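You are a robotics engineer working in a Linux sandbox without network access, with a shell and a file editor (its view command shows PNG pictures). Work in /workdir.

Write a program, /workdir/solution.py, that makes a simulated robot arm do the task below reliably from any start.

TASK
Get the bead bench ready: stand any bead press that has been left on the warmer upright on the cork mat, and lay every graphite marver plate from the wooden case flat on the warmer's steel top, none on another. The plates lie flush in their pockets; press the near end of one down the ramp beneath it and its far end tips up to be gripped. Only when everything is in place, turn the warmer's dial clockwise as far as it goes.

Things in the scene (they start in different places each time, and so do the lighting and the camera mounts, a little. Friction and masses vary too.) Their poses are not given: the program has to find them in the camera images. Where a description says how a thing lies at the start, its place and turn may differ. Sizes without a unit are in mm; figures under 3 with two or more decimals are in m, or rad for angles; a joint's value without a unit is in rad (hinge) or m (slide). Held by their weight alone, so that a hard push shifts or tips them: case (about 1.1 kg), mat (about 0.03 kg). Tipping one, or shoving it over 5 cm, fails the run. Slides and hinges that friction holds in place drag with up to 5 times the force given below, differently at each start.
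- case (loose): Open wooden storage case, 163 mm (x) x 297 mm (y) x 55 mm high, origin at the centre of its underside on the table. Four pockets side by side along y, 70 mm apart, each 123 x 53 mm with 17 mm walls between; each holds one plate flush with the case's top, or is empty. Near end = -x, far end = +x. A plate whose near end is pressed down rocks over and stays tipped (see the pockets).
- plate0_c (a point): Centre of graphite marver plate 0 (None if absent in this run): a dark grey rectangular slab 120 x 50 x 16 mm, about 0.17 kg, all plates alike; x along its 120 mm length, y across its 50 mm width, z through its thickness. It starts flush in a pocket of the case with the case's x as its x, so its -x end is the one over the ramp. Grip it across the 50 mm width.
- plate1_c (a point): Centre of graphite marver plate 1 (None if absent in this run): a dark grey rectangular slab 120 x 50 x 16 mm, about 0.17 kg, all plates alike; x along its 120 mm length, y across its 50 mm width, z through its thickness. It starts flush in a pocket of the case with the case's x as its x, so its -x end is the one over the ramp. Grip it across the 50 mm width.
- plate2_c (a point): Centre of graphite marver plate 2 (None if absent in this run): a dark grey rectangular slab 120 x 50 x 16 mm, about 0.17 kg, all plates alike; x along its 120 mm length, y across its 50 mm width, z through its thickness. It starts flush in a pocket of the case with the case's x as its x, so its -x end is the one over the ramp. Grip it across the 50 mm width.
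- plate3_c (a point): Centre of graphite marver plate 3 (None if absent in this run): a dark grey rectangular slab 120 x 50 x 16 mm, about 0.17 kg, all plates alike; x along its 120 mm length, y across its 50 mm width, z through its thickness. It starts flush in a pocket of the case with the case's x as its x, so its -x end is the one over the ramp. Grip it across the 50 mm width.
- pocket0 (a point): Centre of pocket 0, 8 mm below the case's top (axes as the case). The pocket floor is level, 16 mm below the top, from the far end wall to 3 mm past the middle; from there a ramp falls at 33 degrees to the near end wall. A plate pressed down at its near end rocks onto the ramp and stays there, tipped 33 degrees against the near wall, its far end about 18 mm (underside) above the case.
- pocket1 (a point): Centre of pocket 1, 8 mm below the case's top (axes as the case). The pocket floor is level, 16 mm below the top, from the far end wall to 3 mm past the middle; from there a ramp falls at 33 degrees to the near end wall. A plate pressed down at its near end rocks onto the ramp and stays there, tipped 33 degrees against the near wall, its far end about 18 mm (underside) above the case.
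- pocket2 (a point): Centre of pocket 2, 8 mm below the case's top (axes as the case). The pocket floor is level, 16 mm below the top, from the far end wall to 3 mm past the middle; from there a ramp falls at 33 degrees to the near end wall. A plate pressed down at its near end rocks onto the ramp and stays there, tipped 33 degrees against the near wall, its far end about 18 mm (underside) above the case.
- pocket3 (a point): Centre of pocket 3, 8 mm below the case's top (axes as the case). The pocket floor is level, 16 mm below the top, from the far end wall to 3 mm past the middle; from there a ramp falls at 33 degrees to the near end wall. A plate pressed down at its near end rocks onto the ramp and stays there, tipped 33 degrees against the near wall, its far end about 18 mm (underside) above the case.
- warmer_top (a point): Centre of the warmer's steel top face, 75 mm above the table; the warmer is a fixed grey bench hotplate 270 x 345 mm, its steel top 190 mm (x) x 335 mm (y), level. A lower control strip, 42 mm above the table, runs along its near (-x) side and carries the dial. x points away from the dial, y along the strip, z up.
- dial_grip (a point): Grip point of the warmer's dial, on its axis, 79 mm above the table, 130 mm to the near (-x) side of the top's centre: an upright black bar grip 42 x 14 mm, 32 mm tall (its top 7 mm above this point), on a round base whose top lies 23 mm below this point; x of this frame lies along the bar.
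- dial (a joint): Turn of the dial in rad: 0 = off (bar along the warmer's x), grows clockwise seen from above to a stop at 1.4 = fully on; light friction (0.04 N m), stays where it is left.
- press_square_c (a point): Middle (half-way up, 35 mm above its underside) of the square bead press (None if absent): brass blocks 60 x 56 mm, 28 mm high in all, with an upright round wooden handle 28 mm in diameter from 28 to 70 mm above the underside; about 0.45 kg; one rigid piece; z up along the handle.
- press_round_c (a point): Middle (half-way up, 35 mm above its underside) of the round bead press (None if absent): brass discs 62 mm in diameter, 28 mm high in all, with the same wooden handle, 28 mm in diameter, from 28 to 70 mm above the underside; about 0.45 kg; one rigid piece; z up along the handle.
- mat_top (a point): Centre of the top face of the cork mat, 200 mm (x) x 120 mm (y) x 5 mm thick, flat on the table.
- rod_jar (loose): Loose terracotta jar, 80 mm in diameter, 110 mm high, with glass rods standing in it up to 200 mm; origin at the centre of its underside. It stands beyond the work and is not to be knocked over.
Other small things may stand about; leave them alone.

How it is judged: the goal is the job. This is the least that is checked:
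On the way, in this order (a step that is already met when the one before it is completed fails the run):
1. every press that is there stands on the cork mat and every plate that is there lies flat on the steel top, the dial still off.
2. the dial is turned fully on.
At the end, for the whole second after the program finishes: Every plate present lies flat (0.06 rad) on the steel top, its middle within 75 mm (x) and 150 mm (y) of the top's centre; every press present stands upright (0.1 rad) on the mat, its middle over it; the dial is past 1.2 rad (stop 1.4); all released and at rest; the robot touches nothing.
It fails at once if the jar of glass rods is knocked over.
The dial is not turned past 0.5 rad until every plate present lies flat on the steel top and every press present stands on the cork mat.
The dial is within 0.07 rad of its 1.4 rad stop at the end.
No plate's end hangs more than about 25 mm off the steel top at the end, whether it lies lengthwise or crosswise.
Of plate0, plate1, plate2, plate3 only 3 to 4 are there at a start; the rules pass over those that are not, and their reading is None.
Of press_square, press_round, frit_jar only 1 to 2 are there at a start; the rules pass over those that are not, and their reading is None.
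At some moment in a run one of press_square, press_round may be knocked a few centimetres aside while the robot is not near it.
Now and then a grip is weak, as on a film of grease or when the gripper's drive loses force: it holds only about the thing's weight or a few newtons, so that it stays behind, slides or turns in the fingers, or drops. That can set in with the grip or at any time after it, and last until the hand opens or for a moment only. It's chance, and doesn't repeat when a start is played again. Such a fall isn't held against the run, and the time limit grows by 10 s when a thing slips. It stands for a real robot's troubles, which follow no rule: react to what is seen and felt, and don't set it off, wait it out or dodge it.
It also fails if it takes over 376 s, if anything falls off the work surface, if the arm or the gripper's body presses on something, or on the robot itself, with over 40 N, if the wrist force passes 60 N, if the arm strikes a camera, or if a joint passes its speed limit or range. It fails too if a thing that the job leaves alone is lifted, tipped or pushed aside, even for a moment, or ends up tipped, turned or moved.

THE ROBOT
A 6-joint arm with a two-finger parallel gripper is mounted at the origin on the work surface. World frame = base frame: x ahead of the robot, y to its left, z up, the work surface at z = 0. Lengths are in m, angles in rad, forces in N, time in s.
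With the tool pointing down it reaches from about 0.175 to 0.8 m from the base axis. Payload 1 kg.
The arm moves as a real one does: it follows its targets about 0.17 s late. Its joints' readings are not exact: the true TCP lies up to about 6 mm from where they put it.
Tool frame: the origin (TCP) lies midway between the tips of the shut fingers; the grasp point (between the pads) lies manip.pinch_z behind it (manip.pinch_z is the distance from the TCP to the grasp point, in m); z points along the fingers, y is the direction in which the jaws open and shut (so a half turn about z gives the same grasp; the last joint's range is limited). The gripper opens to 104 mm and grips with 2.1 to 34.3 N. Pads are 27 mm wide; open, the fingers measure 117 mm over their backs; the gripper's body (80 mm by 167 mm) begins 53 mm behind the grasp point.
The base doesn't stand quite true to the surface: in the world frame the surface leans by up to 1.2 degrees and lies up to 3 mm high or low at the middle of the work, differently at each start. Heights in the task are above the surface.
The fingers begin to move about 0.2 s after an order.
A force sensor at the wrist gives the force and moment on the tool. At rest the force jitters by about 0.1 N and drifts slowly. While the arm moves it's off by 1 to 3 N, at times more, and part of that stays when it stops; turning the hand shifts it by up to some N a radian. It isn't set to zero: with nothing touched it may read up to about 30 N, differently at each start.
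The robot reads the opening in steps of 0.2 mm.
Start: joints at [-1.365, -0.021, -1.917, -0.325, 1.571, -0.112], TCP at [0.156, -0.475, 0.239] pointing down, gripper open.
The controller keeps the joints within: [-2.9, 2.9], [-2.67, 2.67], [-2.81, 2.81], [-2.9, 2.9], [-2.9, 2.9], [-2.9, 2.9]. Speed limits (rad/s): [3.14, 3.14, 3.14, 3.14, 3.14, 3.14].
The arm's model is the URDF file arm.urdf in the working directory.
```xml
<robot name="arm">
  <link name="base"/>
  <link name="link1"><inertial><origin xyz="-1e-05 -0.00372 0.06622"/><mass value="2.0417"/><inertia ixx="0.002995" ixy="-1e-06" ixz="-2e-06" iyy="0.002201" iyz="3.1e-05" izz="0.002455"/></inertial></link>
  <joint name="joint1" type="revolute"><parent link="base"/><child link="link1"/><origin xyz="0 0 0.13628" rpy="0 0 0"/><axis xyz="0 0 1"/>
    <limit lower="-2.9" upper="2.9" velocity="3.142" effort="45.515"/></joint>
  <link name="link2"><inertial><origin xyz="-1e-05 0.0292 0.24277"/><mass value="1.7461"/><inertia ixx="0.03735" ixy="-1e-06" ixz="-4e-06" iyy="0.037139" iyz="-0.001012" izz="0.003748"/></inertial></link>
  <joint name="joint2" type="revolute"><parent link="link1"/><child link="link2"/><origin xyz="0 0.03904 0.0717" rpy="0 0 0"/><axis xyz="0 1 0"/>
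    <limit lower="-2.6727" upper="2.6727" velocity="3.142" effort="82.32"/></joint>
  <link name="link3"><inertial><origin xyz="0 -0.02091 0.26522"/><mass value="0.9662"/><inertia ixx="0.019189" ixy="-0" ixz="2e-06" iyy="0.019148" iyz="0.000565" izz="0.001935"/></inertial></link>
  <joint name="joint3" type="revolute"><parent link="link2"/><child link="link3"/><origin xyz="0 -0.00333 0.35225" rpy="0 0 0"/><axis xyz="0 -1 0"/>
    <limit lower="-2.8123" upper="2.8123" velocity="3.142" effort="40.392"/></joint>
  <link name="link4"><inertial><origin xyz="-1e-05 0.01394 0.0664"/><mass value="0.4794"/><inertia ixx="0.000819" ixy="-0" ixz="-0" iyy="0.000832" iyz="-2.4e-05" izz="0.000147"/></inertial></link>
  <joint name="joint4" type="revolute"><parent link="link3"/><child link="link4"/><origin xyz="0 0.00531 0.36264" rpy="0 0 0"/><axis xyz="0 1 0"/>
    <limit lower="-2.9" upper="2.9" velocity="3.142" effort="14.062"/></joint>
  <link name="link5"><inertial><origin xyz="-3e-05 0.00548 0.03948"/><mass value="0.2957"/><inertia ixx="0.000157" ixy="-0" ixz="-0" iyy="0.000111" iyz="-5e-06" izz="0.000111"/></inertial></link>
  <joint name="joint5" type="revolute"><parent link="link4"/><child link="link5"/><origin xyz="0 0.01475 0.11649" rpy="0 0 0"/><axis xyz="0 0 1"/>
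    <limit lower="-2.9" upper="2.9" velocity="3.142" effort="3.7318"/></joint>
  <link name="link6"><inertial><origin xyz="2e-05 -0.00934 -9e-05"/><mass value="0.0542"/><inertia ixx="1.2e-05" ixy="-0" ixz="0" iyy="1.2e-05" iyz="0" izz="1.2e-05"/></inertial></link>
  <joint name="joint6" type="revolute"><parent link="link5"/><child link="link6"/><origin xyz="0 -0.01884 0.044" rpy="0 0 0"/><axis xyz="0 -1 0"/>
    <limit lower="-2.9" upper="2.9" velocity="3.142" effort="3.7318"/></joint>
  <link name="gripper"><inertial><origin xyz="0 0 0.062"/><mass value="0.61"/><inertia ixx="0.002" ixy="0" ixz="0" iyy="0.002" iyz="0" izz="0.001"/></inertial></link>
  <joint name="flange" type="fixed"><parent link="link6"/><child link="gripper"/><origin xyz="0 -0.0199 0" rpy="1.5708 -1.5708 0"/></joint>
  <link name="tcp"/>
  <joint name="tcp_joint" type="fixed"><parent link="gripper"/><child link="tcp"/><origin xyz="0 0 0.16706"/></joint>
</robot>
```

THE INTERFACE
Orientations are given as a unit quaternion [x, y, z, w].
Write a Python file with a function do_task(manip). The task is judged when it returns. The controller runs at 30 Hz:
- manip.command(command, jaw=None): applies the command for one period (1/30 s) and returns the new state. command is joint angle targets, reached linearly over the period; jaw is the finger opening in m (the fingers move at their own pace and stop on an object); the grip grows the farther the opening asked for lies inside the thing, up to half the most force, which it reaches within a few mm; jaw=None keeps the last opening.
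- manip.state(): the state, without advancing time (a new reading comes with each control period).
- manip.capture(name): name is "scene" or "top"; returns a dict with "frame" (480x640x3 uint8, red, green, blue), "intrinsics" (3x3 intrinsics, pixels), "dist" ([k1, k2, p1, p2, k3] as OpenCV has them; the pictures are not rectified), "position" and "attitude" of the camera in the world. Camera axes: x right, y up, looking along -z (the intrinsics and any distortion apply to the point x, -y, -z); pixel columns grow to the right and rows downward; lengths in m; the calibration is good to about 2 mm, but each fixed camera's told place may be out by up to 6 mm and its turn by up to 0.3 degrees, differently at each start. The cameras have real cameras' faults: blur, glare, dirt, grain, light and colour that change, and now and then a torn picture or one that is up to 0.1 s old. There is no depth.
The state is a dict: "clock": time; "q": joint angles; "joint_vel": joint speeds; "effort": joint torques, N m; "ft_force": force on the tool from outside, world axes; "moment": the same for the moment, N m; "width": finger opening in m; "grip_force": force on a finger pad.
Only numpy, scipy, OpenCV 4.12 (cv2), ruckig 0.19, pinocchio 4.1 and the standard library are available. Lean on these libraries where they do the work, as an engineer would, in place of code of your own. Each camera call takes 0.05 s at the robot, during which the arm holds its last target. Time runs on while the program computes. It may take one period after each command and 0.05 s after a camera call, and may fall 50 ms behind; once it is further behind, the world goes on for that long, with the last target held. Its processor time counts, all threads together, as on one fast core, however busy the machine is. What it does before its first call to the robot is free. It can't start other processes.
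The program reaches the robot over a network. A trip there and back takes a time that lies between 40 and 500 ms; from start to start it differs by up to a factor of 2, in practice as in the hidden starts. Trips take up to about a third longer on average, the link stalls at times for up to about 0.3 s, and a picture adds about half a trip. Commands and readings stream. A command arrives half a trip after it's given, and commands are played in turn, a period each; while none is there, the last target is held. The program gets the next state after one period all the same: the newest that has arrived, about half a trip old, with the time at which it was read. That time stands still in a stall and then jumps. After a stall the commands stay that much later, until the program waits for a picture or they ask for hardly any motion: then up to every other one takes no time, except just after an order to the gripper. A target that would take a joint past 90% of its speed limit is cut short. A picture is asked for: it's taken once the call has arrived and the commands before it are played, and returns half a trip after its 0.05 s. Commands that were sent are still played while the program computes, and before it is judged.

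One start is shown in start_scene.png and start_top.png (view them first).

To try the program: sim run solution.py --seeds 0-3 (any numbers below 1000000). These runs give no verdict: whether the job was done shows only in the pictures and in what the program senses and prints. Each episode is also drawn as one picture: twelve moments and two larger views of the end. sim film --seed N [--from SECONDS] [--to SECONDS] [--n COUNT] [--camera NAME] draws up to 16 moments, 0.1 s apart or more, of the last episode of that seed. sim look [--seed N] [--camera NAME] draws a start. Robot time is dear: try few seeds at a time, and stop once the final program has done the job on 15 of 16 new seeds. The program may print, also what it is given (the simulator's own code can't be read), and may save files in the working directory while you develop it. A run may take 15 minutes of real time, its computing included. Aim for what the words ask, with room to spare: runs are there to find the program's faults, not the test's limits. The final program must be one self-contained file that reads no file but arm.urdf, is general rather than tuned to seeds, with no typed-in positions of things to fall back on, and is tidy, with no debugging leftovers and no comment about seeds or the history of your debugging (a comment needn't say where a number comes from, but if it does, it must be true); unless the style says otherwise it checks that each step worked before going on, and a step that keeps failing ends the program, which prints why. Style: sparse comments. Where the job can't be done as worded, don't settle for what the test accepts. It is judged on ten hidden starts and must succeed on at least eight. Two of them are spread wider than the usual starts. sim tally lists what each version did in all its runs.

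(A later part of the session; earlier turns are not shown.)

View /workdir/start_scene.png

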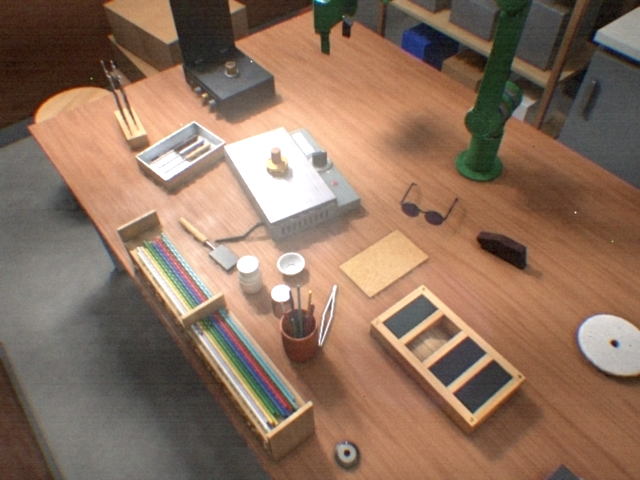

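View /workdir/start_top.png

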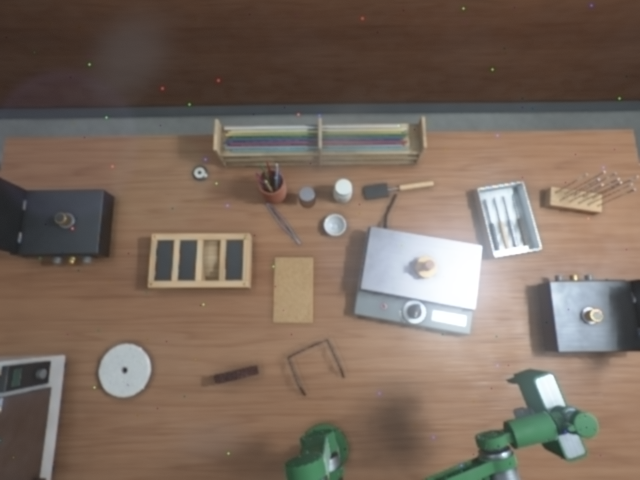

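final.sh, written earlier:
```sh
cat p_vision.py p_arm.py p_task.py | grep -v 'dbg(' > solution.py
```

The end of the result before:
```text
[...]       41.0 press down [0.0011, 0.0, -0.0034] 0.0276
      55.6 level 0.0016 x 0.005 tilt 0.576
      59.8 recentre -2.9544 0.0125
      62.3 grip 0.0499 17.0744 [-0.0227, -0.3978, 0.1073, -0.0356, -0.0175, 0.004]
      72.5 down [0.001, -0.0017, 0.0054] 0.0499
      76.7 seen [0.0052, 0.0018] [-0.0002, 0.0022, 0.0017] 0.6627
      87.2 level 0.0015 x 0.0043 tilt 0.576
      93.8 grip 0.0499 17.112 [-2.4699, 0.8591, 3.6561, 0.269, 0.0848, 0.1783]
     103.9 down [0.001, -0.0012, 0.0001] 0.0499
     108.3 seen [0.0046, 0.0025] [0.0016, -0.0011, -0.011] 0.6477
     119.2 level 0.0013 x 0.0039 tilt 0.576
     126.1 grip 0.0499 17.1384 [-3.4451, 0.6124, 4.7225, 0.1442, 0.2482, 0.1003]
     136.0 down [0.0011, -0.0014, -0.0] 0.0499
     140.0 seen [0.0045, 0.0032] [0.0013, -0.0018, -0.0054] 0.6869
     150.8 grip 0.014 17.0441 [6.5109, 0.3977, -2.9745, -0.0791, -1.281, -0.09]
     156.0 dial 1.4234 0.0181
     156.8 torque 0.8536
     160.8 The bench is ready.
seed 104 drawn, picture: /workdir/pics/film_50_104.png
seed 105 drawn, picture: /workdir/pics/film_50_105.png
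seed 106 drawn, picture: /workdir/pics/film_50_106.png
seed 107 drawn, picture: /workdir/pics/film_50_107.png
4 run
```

```bash
cd /workdir && sh final.sh && wc -l solution.py && sed -n 1,520p solution.py
```

```bash
cd /workdir && sed -n 521,900p solution.py
```

```bash
cd /workdir && sed -n 901,1300p solution.py; sim tally | tail -20
```

```text
1245 solution.py
"""Bead bench: presses onto the cork mat, marver plates onto the warmer, then the dial on."""
from itertools import product

import cv2
import numpy as np
import pinocchio as pin
from scipy.optimize import differential_evolution, minimize
from scipy.spatial.transform import Rotation

cv2.setNumThreads(1)

CASE, CASE_H = (0.163, 0.297), 0.055
POCKET_Y = (-0.105, -0.035, 0.035, 0.105)
PLATE, PLATE_H = (0.120, 0.050), 0.016
TOP, TOP_H = (0.190, 0.335), 0.075
STRIP_X, STRIP_H = -0.175, 0.042
MAT, MAT_H = (0.200, 0.120), 0.005
DIAL_X, DIAL_Z, DIAL_BAR, DIAL_STOP = -0.130, 0.079, 0.014, 1.4
SLOT_Y = (-0.12, -0.04, 0.04, 0.12)
HANDLE, HANDLE_Z = 0.028, 0.040
RAMP = np.radians(33)
UP = np.array([0.0, 0.0, 1.0])
DT = 1 / 30
PAD = 0.0135
TRAVEL_Z = 0.23
TURNS = (0, 0.5, -0.5, 1, -1, 1.5)
WASHED_OUT = 225
REACH = 0.78
WORK = (0.15, 0.82, -0.68, 0.68)


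class Failure(Exception):
    """The job cannot go on."""


class Setback(Exception):
    """A step went wrong and is to be tried again after a fresh look."""


def wrap(angle, period=2 * np.pi):
    return (angle + period / 2) % period - period / 2


def turn_z(yaw):
    c, s = np.cos(yaw), np.sin(yaw)
    return np.array([[c, -s, 0], [s, c, 0], [0, 0, 1.0]])


def to_world(pose, points):
    """Points of a thing whose pose is (x, y, yaw)."""
    return np.asarray(points, float) @ turn_z(pose[2]).T + [pose[0], pose[1], 0]


def to_local(pose, points):
    return (np.asarray(points, float) - [pose[0], pose[1], 0]) @ turn_z(pose[2])


def within(pose, size, points, margin=0.0):
    return np.all(np.abs(to_local(pose, points)[..., :2]) < np.array(size) / 2 + margin, axis=-1)


def in_reach(points, margin=0.0):
    return np.hypot(points[..., 0], points[..., 1]) < REACH - margin


def grid(x0, x1, y0, y1, z, step):
    x, y = np.meshgrid(np.arange(x0, x1, step), np.arange(y0, y1, step), indexing="ij")
    return np.stack([x, y, np.full_like(x, z)], -1)


def patch(size, z, centre=(0, 0), step=0.004):
    (x, y), (a, b) = centre, np.array(size) / 2
    return grid(x - a, x + a + 1e-6, y - b, y + b + 1e-6, z, step).reshape(-1, 3)


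def block(pose, size, low, high, centre=0.0):
    return to_world(pose, [[centre + a * size[0] / 2, b * size[1] / 2, z]
                           for a in (1, -1) for b in (1, -1) for z in (low, high)])


def plate_corners(centre, axes):
    return centre + np.array(list(product((-0.5, 0.5), repeat=3))) * [*PLATE, PLATE_H] @ axes.T


def outline(size, z, centre=(0, 0)):
    """The far, left, near and right edge of a rectangle: points and outward normals."""
    along = np.linspace(-0.44, 0.44, 16)[:, None]
    half, edges = np.array([*size, 0]) / 2, []
    for normal in np.array([[1, 0, 0], [0, 1, 0], [-1, 0, 0], [0, -1, 0]]):
        points = [*centre, z] + normal * half + along * np.cross(UP, normal) * 2 * half
        edges.append([points, np.tile(normal, (len(points), 1))])
    return np.array(edges)


def pixels(image, uv):
    values = cv2.remap(image, uv.reshape(-1, uv.shape[-2], 2).astype(np.float32), None,
                       cv2.INTER_LINEAR, borderMode=cv2.BORDER_REPLICATE)
    return values.reshape(uv.shape[:-1] + image.shape[2:])


class View:
    """The median of a few pictures from one camera, sampled at world points."""

    def __init__(self, shots):
        shot = shots[-1]
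        self.position = np.array(shot["position"])
        self.axes = Rotation.from_quat(shot["attitude"]).as_matrix() * [1, -1, -1]
        self.matrix, self.dist = shot["intrinsics"], shot["dist"]
        rgb = np.median([s["frame"] for s in shots], axis=0).astype(np.float32)
        self.rgb = cv2.GaussianBlur(rgb, (0, 0), 0.6)
        self.log = np.log(self.rgb + 12)
        self.light = self.log.mean(axis=2)
        self.warm = self.log[..., 0] - self.log[..., 2]
        self.yellow = self.log @ np.float32([-1, 2, -1])

    def project(self, points):
        p = (points - self.position) @ self.axes
        xy = p[..., :2] / p[..., 2:]
        r2 = np.sum(xy * xy, axis=-1, keepdims=True)
        k1, k2, p1, p2, k3 = self.dist
        tangential = 2 * xy * (xy @ [p2, p1])[..., None] + r2 * [p2, p1]
        xy = xy * (1 + r2 * (k1 + r2 * (k2 + r2 * k3))) + tangential
        return xy * np.diag(self.matrix)[:2] + self.matrix[:2, 2]

    def sample(self, image, points):
        return pixels(image, self.project(points))

    def slide(self, points, z):
        """The points moved along their lines of sight to height z."""
        rays = points - self.position
        return self.position + rays * (z - self.position[2]) / rays[..., 2:]

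    def silhouette(self, points):
        mask = np.zeros(self.light.shape, np.float32)
        hull = cv2.convexHull(np.round(self.project(points)).astype(np.int32))
        return cv2.fillConvexPoly(mask, hull, 1.0)

    def contrast(self, image, pose, edges, reach=0.003):
        """Inside minus outside at each point of the edges."""
        points, shift = edges[:, 0], edges[:, 1] * reach
        inner, outer = self.sample(image, to_world(pose, [points - shift, points + shift]))
        return inner - outer


def refine(score, start, steps):
    simplex = np.vstack([np.zeros(len(steps)), np.eye(len(steps))])
    best = minimize(lambda d: -score(start + d * steps), simplex[0], method="Nelder-Mead",
                    options=dict(initial_simplex=simplex, xatol=0.04, fatol=1e-2, maxfev=70 * len(steps)))
    return start + best.x * steps, -best.fun


def sweep(z, yaws, respond, allowed=None, step=0.004):
    """Best (x, y, yaw) and its score; respond scores a grid of points turned to each yaw."""
    x0, x1, y0, y1 = WORK
    best = (None, -np.inf)
    for yaw in yaws:
        corners = patch((x1 - x0, y1 - y0), z, ((x0 + x1) / 2, (y0 + y1) / 2), 0.05) @ turn_z(yaw)
        low, high = corners.min(axis=0), corners.max(axis=0)
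        points = grid(low[0], high[0], low[1], high[1], z, step) @ turn_z(yaw).T
        score = respond(points)
        x, y = points[..., 0], points[..., 1]
        usable = (x > x0 + 0.08) & (x < x1 - 0.08) & (y > y0 + 0.08) & (y < y1 - 0.08)
        score = np.where(usable & allowed(points) if allowed else usable, score, -np.inf)
        at = np.unravel_index(np.argmax(score), score.shape)
        if score[at] > best[1]:
            best = (np.array([x[at], y[at], yaw]), score[at])
    return best


def correlate(plan, template):
    rows, cols = (n // 2 for n in template.shape)
    padded = cv2.copyMakeBorder(plan, rows, rows, cols, cols, cv2.BORDER_REPLICATE)
    return cv2.matchTemplate(padded, template.astype(np.float32), cv2.TM_CCOEFF_NORMED)


def stencil(size, step=0.004):
    a, b = (int(s / 2 / step) * step for s in size)
    return grid(-a, a + 1e-6, -b, b + 1e-6, 0, step)


def box_edges(plan, size, scale, hidden=0.0, step=0.004):
    """For a rectangle centred on each cell, the share of its outline where the plan drops outward."""
    slopes = [np.roll(plan, -1, axis) - np.roll(plan, 1, axis) for axis in (0, 1)]
    total = 0
    for axis in (0, 1):
        half, length = round(size[axis] / 2 / step), 2 * int(size[1 - axis] / 2 / step) - 1
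        for side in (1, -1):
            edge = np.clip((-side * slopes[axis] - np.abs(slopes[1 - axis])) / scale, 0, 1)
            edge = cv2.blur(edge * (1 - hidden) + 0.35 * hidden, (length, 1) if axis == 0 else (1, length))
            total = total + np.roll(edge, -side * half, axis) * length
    return total * step / (2 * sum(size))


def pocket_edges():
    return np.concatenate([outline((0.1215, 0.0515), CASE_H, (0, y)) for y in POCKET_Y])


def fit_case(view, pose):
    edges, wood = pocket_edges(), view.light + view.warm

    def score(p):
        return -np.tanh(view.contrast(wood, p, edges) / 0.9).mean()
    return refine(score, pose, np.array([0.003, 0.003, 0.03]))[0]


def find_case(view):
    cells, wood = stencil(CASE), view.light + view.warm
    frame = ~np.any([within((0, y, 0), PLATE, cells) for y in POCKET_Y], axis=0)
    pose, match = sweep(CASE_H, np.arange(-1.0, 1.01, 0.08),
                        lambda points: correlate(view.sample(wood, points), frame))
    if match < 0.45:
        raise Failure("the case is not to be seen")
    # With an end pocket empty, the pattern also fits one pocket along.
    pose = fit_case(view, pose)
    options = [np.append(to_world(pose, [0, y, 0])[:2], pose[2]) for y in (-0.07, 0, 0.07)]

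    def fit(p):
        rim = view.contrast(view.light + view.yellow, p, outline(CASE, CASE_H), 0.005)
        return np.tanh(rim / 0.15).mean() + np.sort(pocket_greyness(view, p))[1:].clip(0, 0.5).sum()
    return fit_case(view, max(options, key=fit))


def pocket_greyness(view, case):
    """Near 1 for a pocket with a plate in it, near 0 for an empty one."""
    def warmth(size, ys):
        points = np.vstack([patch(size, CASE_H, (0, y)) for y in ys])
        return np.median(view.sample(view.warm, to_world(case, points)))
    walls = np.array([warmth((0.09, 0.004), (y - 0.035, y + 0.035)) for y in POCKET_Y])
    inside = np.array([warmth((0.09, 0.03), [y]) for y in POCKET_Y])
    return (walls - inside) / np.maximum(0.65 * walls, 0.1)


def full_pockets(top, scene, case):
    above, aslant = (g / max(np.sort(g)[2], 0.5) for g in (pocket_greyness(v, case) for v in (top, scene)))
    return [k for k in range(4) if above[k] > 0.4 or above[k] + aslant[k] > 0.8 or k != np.argmin(above)]


def find_warmer(view, scene, case):
    def sides(camera, points):
        return box_edges(-cv2.blur(camera.sample(camera.warm, points), (3, 3)), (0.270, 0.345), 0.08)

    def respond(points):
        wood = [cv2.blur(v.sample(w, points), (61, 81)) for v, w in zip((view, scene), wooden)]
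        return sides(view, points) + 0.5 * cv2.dilate(sides(scene, points), np.ones((7, 7))) - 0.6 * sum(wood)
    wooden = [np.float32((v.warm > 0.4 * np.median(v.sample(v.warm, grid(*WORK, 0, 0.02))))
                         & (v.light > np.log(25))) for v in (view, scene)]
    pose, match = sweep(0.06, np.arange(-0.8, 0.81, 0.05), respond,
                        lambda points: ~within(case, CASE, points, 0.12) & in_reach(points, 0.06))
    if match < 0.15:
        raise Failure("the warmer is not to be seen")
    pose[:2] = to_world(pose, [0.040, 0, 0])[:2]
    top = outline(TOP, TOP_H)
    strip = outline((0.08, 0.345), STRIP_H, (STRIP_X + 0.04, 0))[1:]
    rim = np.concatenate([top[[0, 1, 3]], strip])

    def score(p, reach):
        grey = np.tanh(-view.contrast(view.warm, p, rim, reach) / 0.3).mean(axis=1)
        bright = np.tanh(view.contrast(view.light, p, top, reach) / 0.4).mean(axis=1)
        return grey @ [1, 1, 1, 0.4, 1, 0.4] + np.abs(bright).sum()
    for reach in (0.008, 0.003):
        pose = refine(lambda p: score(p, reach), pose, np.array([1, 1, 6]) * reach)[0]
    return pose


def find_mat(top, scene, case, warmer):
    def clear(points):
        return ~within(case, CASE, points, 0.04) & ~within(warmer, (0.3, 0.345), points, 0.02) & in_reach(points)

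    def layers(view):
        hidden = view.silhouette(block(case, np.add(CASE, 0.02), 0, CASE_H))
        hidden += view.silhouette(block(warmer, (0.29, 0.36), 0, TOP_H, -0.04))
        return cv2.merge([view.light + 0.5 * view.yellow, hidden.clip(0, 1)])

    def sides(view, image, points):
        cork, hidden = cv2.split(view.sample(image, points))
        return box_edges(cork, MAT, 0.07, hidden)

    def respond(points):
        second = cv2.dilate(sides(scene, aslant, points), np.ones((7, 7)))
        return sides(top, above, points) + 0.5 * second - cv2.blur(top.sample(grey, points), (25, 45))
    above, aslant = layers(top), layers(scene)
    grey = np.float32(top.warm < 0.3 * np.median(top.sample(top.warm, grid(*WORK, 0, 0.02))))
    pose, match = sweep(MAT_H, np.arange(-0.7, 0.71, 0.05), respond, clear)
    if match < 0.6:
        raise Failure("the mat is not to be seen")
    return pose




def align(scene, case, warmer):
    """Shift and turn the scene camera until it agrees with the top one on the case and the warmer."""
    position, axes, wood = scene.position, scene.axes, scene.light + scene.warm
    pockets, steel = pocket_edges(), outline(TOP, TOP_H)

    def score(change, reach):
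        turn = Rotation.from_rotvec(change[3:]).as_matrix()
        pivot = np.append((case[:2] + warmer[:2]) / 2, CASE_H)
        scene.position, scene.axes = pivot + turn @ (position - pivot) + change[:3], turn @ axes
        dark = np.tanh(scene.contrast(wood, case, pockets, reach) / 0.9).mean()
        rim = np.tanh(scene.contrast(scene.light - scene.warm, warmer, steel, reach) / 0.5).mean()
        return rim - dark - 0.02 * np.sum((change / 0.015) ** 2)
    shifts = np.arange(-0.018, 0.019, 0.006)
    change = max((np.array([x, y, 0, 0, 0, 0]) for x in shifts for y in shifts), key=lambda c: score(c, 0.005))
    change, _ = refine(lambda c: score(c, 0.003), change, np.array([3, 3, 3, 8, 8, 8]) * 1e-3)
    score(change, 0.003)


def disc(outer, inner=-1.0):
    radius = np.linalg.norm(stencil((2 * outer + 0.001,) * 2, 0.002), axis=-1)
    mask = np.float32((radius <= outer) & (radius > inner))
    return mask / mask.sum()


def peaks(score, points, count, least):
    score, found = score.copy(), []
    while len(found) < count and score.max() > least:
        peak = np.unravel_index(np.argmax(score), score.shape)
        distance = np.linalg.norm(points - points[peak], axis=-1)
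        weights = np.where(distance < 0.025, np.maximum(score - 0.8 * score[peak], 0), 0)
        found.append(np.tensordot(weights, points, 2) / weights.sum())
        score[distance < 0.058] = 0
    return found


def roundness(plan, scale):
    """For each cell, how strongly the plan shows a press's outline around it."""
    gx, gy = np.gradient(plan)
    x, y, _ = np.moveaxis(stencil((0.067, 0.067), 0.002), -1, 0)
    ring, energy = disc(0.033, 0.026) / (x * x + y * y + 1e-9), gx * gx + gy * gy + scale ** 2
    return sum(cv2.filter2D(g / energy, -1, ring * k) for g, k in
               ((gx * gx - gy * gy, x * x - y * y), (4 * gx * gy, x * y)))


def brass_on_steel(view, warmer, points):
    steel = within(warmer, TOP, view.slide(points, TOP_H), -0.008)
    colour, hue, light = (view.sample(i, points) for i in (view.warm + view.yellow, view.yellow, view.light))
    glare = np.interp(cv2.blur(np.exp(light) - 12, (45, 45)), [215, 250], [1, 3])
    brass = np.tanh(np.where(steel, glare * (colour - np.median(colour[steel])) / 0.35,
                             (hue - np.median(hue[~steel])).clip(0) / 0.25))
    spot = cv2.filter2D(brass, -1, disc(0.03)) - cv2.filter2D(brass, -1, disc(0.056, 0.044)).clip(0)
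    busy = cv2.filter2D(np.hypot(*np.gradient(light)) * steel, -1, disc(0.03))
    return spot * np.clip(glare * busy / 0.012, 0, 1) * within(warmer, TOP, points)


def presses_on_warmer(top, scene, warmer):
    points = to_world(warmer, grid(-0.15, 0.151, -0.22, 0.221, TOP_H + 0.022, 0.002))
    above, aslant = (brass_on_steel(view, warmer, points).clip(0) for view in (top, scene))
    support = cv2.dilate(aslant, np.ones((9, 9)))
    washed = cv2.blur(top.sample(top.light, points), (15, 15)) > np.log(WASHED_OUT + 12)
    blind = washed & (cv2.dilate(above, np.ones((61, 61))) < 0.2)
    score = above * (1 + support) + 0.6 * aslant * blind
    return [np.append(p[:2], TOP_H) for p in peaks(score, points, 2, 0.3)]


def likeness(plan, shape, floor):
    """Normalised correlation with a press-sized shape, damped where the plan's contrast is below floor."""
    window = disc(0.052)
    shape = np.pad(shape, (len(window) - len(shape)) // 2)
    shape = shape - np.sum(shape * window)
    mean, square = cv2.filter2D(plan, -1, window), cv2.filter2D(plan * plan, -1, window)
    kernel = shape * window / np.sqrt(np.sum(shape ** 2 * window))
    return cv2.filter2D(plan, -1, kernel) / np.sqrt((square - mean ** 2).clip(0) + floor ** 2)


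def presses_elsewhere(now, before, count, least, likely):
    """Where brass has appeared since the earlier views, at the height of a base on the mat."""
    points = grid(0.27, WORK[1], *WORK[2:], MAT_H + 0.022, 0.002)
    (top, scene), (top0, scene0) = now, before
    hue, hue0, light, light0 = (top.sample(i, points) for i in (top.yellow, top0.yellow, top.light, top0.light))
    brass = scene.sample(scene.yellow + scene.warm - scene0.yellow - scene0.warm, points)
    ring = disc(0.036, 0.010)
    score = (0.7 * likeness(hue - hue0, ring, 0.015) + 0.3 * likeness(hue, ring, 0.015)
             + 0.6 * roundness(light - light0, 0.02) + 0.25 * likeness(brass, disc(0.038), 0.08))
    clutter = cv2.dilate(roundness(light0, 0.02), np.ones((9, 9)))
    return peaks((score - 1.5 * (clutter - 0.2).clip(0)) * likely(points), points, count, least)


def lying_press(view, before, press):
    """For a press on its side, the brass's (x, y) and the handle's heading, likelier one first."""
    points = grid(-0.08, 0.081, -0.08, 0.081, 0.045, 0.002) + press
    hue = view.sample(view.yellow - before.yellow, points)
    near = np.linalg.norm(points[..., :2] - press[:2], axis=-1) < 0.028
    yaws, cells = np.arange(0, np.pi, np.pi / 24), stencil((0.105, 0.105), 0.002)
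    scores = np.array([likeness(hue, np.float32(within((0, 0, yaw), (0.038, 0.068), cells)), 0.015) * near
                       for yaw in yaws])
    turn, row, column = np.unravel_index(np.argmax(scores), scores.shape)
    if scores.max() < np.max(likeness(hue, disc(0.036, 0.010), 0.015) * near) + 0.14:
        return None
    edges = outline((0.042, HANDLE), press[2] + 0.033, (0.035, 0))[[0, 1, 3]]
    change = view.light - before.light

    def handle(pose):
        return np.abs(np.tanh(view.contrast(change, pose, edges) / 0.1).mean(axis=1)).mean()
    fits = [max((handle(p), *p) for p in np.append(points[row, column, :2], yaws[turn] + flip)
                + list(product((-0.004, 0, 0.004), (-0.004, 0, 0.004), (-0.12, 0, 0.12)))) for flip in (0, np.pi)]
    return [np.array(fit[1:]) for fit in sorted(fits, reverse=True)]


def follow_mat(view, mat):
    edges, cork, steps = outline(MAT, MAT_H), view.light + 0.5 * view.yellow, np.arange(-0.04, 0.041, 0.004)
    shifts = np.array(list(product(steps, steps, [0])))

    def scores(yaw):
        sides = to_world([*mat[:2], yaw], [edges[:, 0] + side * 0.004 * edges[:, 1] for side in (-1, 1)])
        inner, outer = view.sample(cork, sides.reshape(2, 1, -1, 3) + shifts[:, None])
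        return np.clip((inner - outer) / 0.07, 0, 1).mean(axis=1)
    turns = np.linspace(-0.25, 0.25, 11)
    table = np.array([scores(mat[2] + turn) for turn in turns])
    turn, shift = np.unravel_index(np.argmax(table), table.shape)
    moved = table.max() > table[len(turns) // 2, len(shifts) // 2] + 0.2
    return mat + [*shifts[shift, :2], turns[turn]] if moved else mat


def fit_flat_plate(view, pose):
    edges = outline(PLATE, TOP_H + PLATE_H)
    inside = patch((0.112, 0.042), TOP_H + PLATE_H, step=0.007)

    def sharpness(p):
        return -np.tanh(view.contrast(view.light, p, edges) / 0.4).mean()
    pose, _ = refine(lambda p: sharpness(p) - 2 * view.sample(view.light, to_world(p, inside)).mean(),
                     pose, np.array([0.003, 0.003, 0.04]))
    return pose, sharpness(pose)


class Terrain:
    """Heights above the table of everything whose place is known."""
    cells = grid(0, 0.95, -0.8, 0.8, 0, 0.002)

    def __init__(self, case, full, warmer, mat, presses, laid, strays):
        self.heights = np.zeros(self.cells.shape[:2], np.float32)
        self.add(mat, MAT, MAT_H)
        local = to_local(case, self.cells)
        wood = np.full_like(self.heights, CASE_H)
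        for k in set(range(4)) - set(full):
            pocket = within((0, POCKET_Y[k], 0), (0.126, 0.057), local)
            wood[pocket] += np.minimum(local[pocket][:, 0] + 0.003, 0) * np.tan(RAMP) - PLATE_H
        self.add(case, CASE, wood)
        self.add(warmer, (TOP[0], 0.345), TOP_H)
        self.add(warmer, (0.08, 0.345), STRIP_H, STRIP_X + 0.04)
        self.add(warmer, (0.042, 0.02), DIAL_Z + 0.007, DIAL_X)
        for press in presses:
            radius = np.linalg.norm(self.cells[..., :2] - press[:2], axis=-1)
            self.heights = np.maximum(self.heights, np.select(
                [radius < HANDLE / 2, radius < 0.032], [press[2] + 0.070, press[2] + 0.028]))
        for plate in laid:
            self.add(plate, PLATE, TOP_H + PLATE_H)
        for centre, axes in strays:
            corners = plate_corners(centre, axes)
            hull = cv2.convexHull(np.int32((corners[:, 1::-1] - self.cells[0, 0, 1::-1]) / 0.002))
            layer = cv2.fillConvexPoly(np.zeros_like(self.heights), hull, corners[:, 2].max())
            self.heights = np.maximum(self.heights, layer)
        self.grown = cv2.dilate(self.heights, np.ones((3, 3)))

    def add(self, pose, size, height, centre=0.0):
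        covered = within(np.append(to_world(pose, [centre, 0, 0])[:2], pose[2]), size, self.cells)
        self.heights = np.maximum(self.heights, covered * height)

    def __call__(self, points, grown=False):
        index = np.round((points[..., :2] - self.cells[0, 0, :2]) / 0.002).astype(int)
        index = index.clip(0, np.array(self.heights.shape) - 1)
        return (self.grown if grown else self.heights)[index[..., 0], index[..., 1]]

    def shows(self, points, view):
        ray = view.position - points.reshape(-1, 3).mean(axis=0)
        way = np.array([points + rise * ray / ray[2] for rise in (0.006, 0.014, 0.03, 0.06)])
        return np.all(self(way) < way[..., 2] + 0.001, axis=0)

    def clearance(self, tcp, axes, opening):
        """Room under the fingers and under the gripper's body."""
        fingers = [[x, side * (opening / 2 + y), z] for x in (-PAD, 0, PAD) for side in (1, -1)
                   for y, z in ((0, 0), (0.007, 0), (0.012, -0.03))]
        body = patch((0.08, 0.168), -0.064, step=0.008)
        return [np.min(p[:, 2] - self(p, True)) for p in (tcp + fingers @ axes.T, tcp + body @ axes.T)]


def unlike_graphite(view, first, samples, warmer):
    """How far each pixel's colour is from what the sample points showed in the first view."""
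    drift = np.median(view.sample(view.log - first.log, grid(*WORK, 0, 0.02)), axis=(0, 1))
    change = view.log - drift - np.median(first.sample(first.log, samples), axis=0)
    # A tilted plate can shine, so brightness counts in full only against the grey warmer.
    weight = 0.2 + 0.8 * cv2.blur(view.silhouette(block(warmer, (0.28, 0.35), 0, TOP_H, -0.04)), (5, 5))
    return np.float32(weight * change.mean(axis=2).clip(0) + 1.3 * np.abs(change[..., 0] - change[..., 2]))


def plate_blob(view, distance, known):
    """Points on the most plate-like patch of graphite colour that is not accounted for."""
    points = grid(*WORK, CASE_H, 0.003)
    distance, unknown = view.sample(distance, points), view.sample(known, points) < 0.3
    blobs = []
    for limit in (0.15, 0.22, 0.32, 0.45):
        mask = cv2.morphologyEx(np.uint8((distance < limit) & unknown), cv2.MORPH_OPEN, np.ones((4, 4)))
        count, labels = cv2.connectedComponents(mask)
        depth = cv2.distanceTransform(mask, cv2.DIST_L2, 3) * 0.003
        for label in range(1, count):
            blob = labels == label
            size = blob.sum() * 0.003 ** 2 / np.prod(PLATE)
            if 0.1 < size < 3.5:
                shape = min(size, 0.7, 1.2 / size) * min(depth[blob].max() / 0.02, 1)
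                blobs.append((shape * (0.7 - limit), points[blob]))
    return max(blobs, key=lambda blob: blob[0])[1] if blobs else None


def fit_stray_plate(views, distances, blob, terrain, guesses):
    """Centre and axes of a plate resting on the terrain; poses are (x, y, yaw, pitch, roll)."""
    half = np.array([*PLATE, PLATE_H]) / 2
    skin = np.array(list(product(np.linspace(-1, 1, 13), (-1, 0, 1), (-1, 1)))) * (half - [0.002, 0.002, 0])
    face = np.array(list(product(np.linspace(-0.85, 0.85, 6), (-0.7, 0, 0.7), [1]))) * half
    eye, normals, edges = np.eye(3), [], []
    for along, a, b in product((0, 1), (1, -1), (1, -1)):
        normals.append([a * eye[1 - along], b * eye[2]])
        edges.append((np.sum(normals[-1], axis=0) + np.linspace(-0.85, 0.85, 5)[:, None] * eye[along]) * half)
    normals, edges, lengths = np.array(normals), np.array(edges), np.repeat(PLATE, 4) / (10 * sum(PLATE))
    rays = blob[::max(1, len(blob) // 40)] - views[0].position

    def rest(poses):
        axes = Rotation.from_euler("ZYX", poses[2:].T).as_matrix()
        centre = np.column_stack([*poses[:2], np.zeros(len(axes))])
        points = centre[:, None] + skin @ axes.swapaxes(1, 2)
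        centre[:, 2] = np.max(terrain(points) - points[..., 2], axis=1)
```

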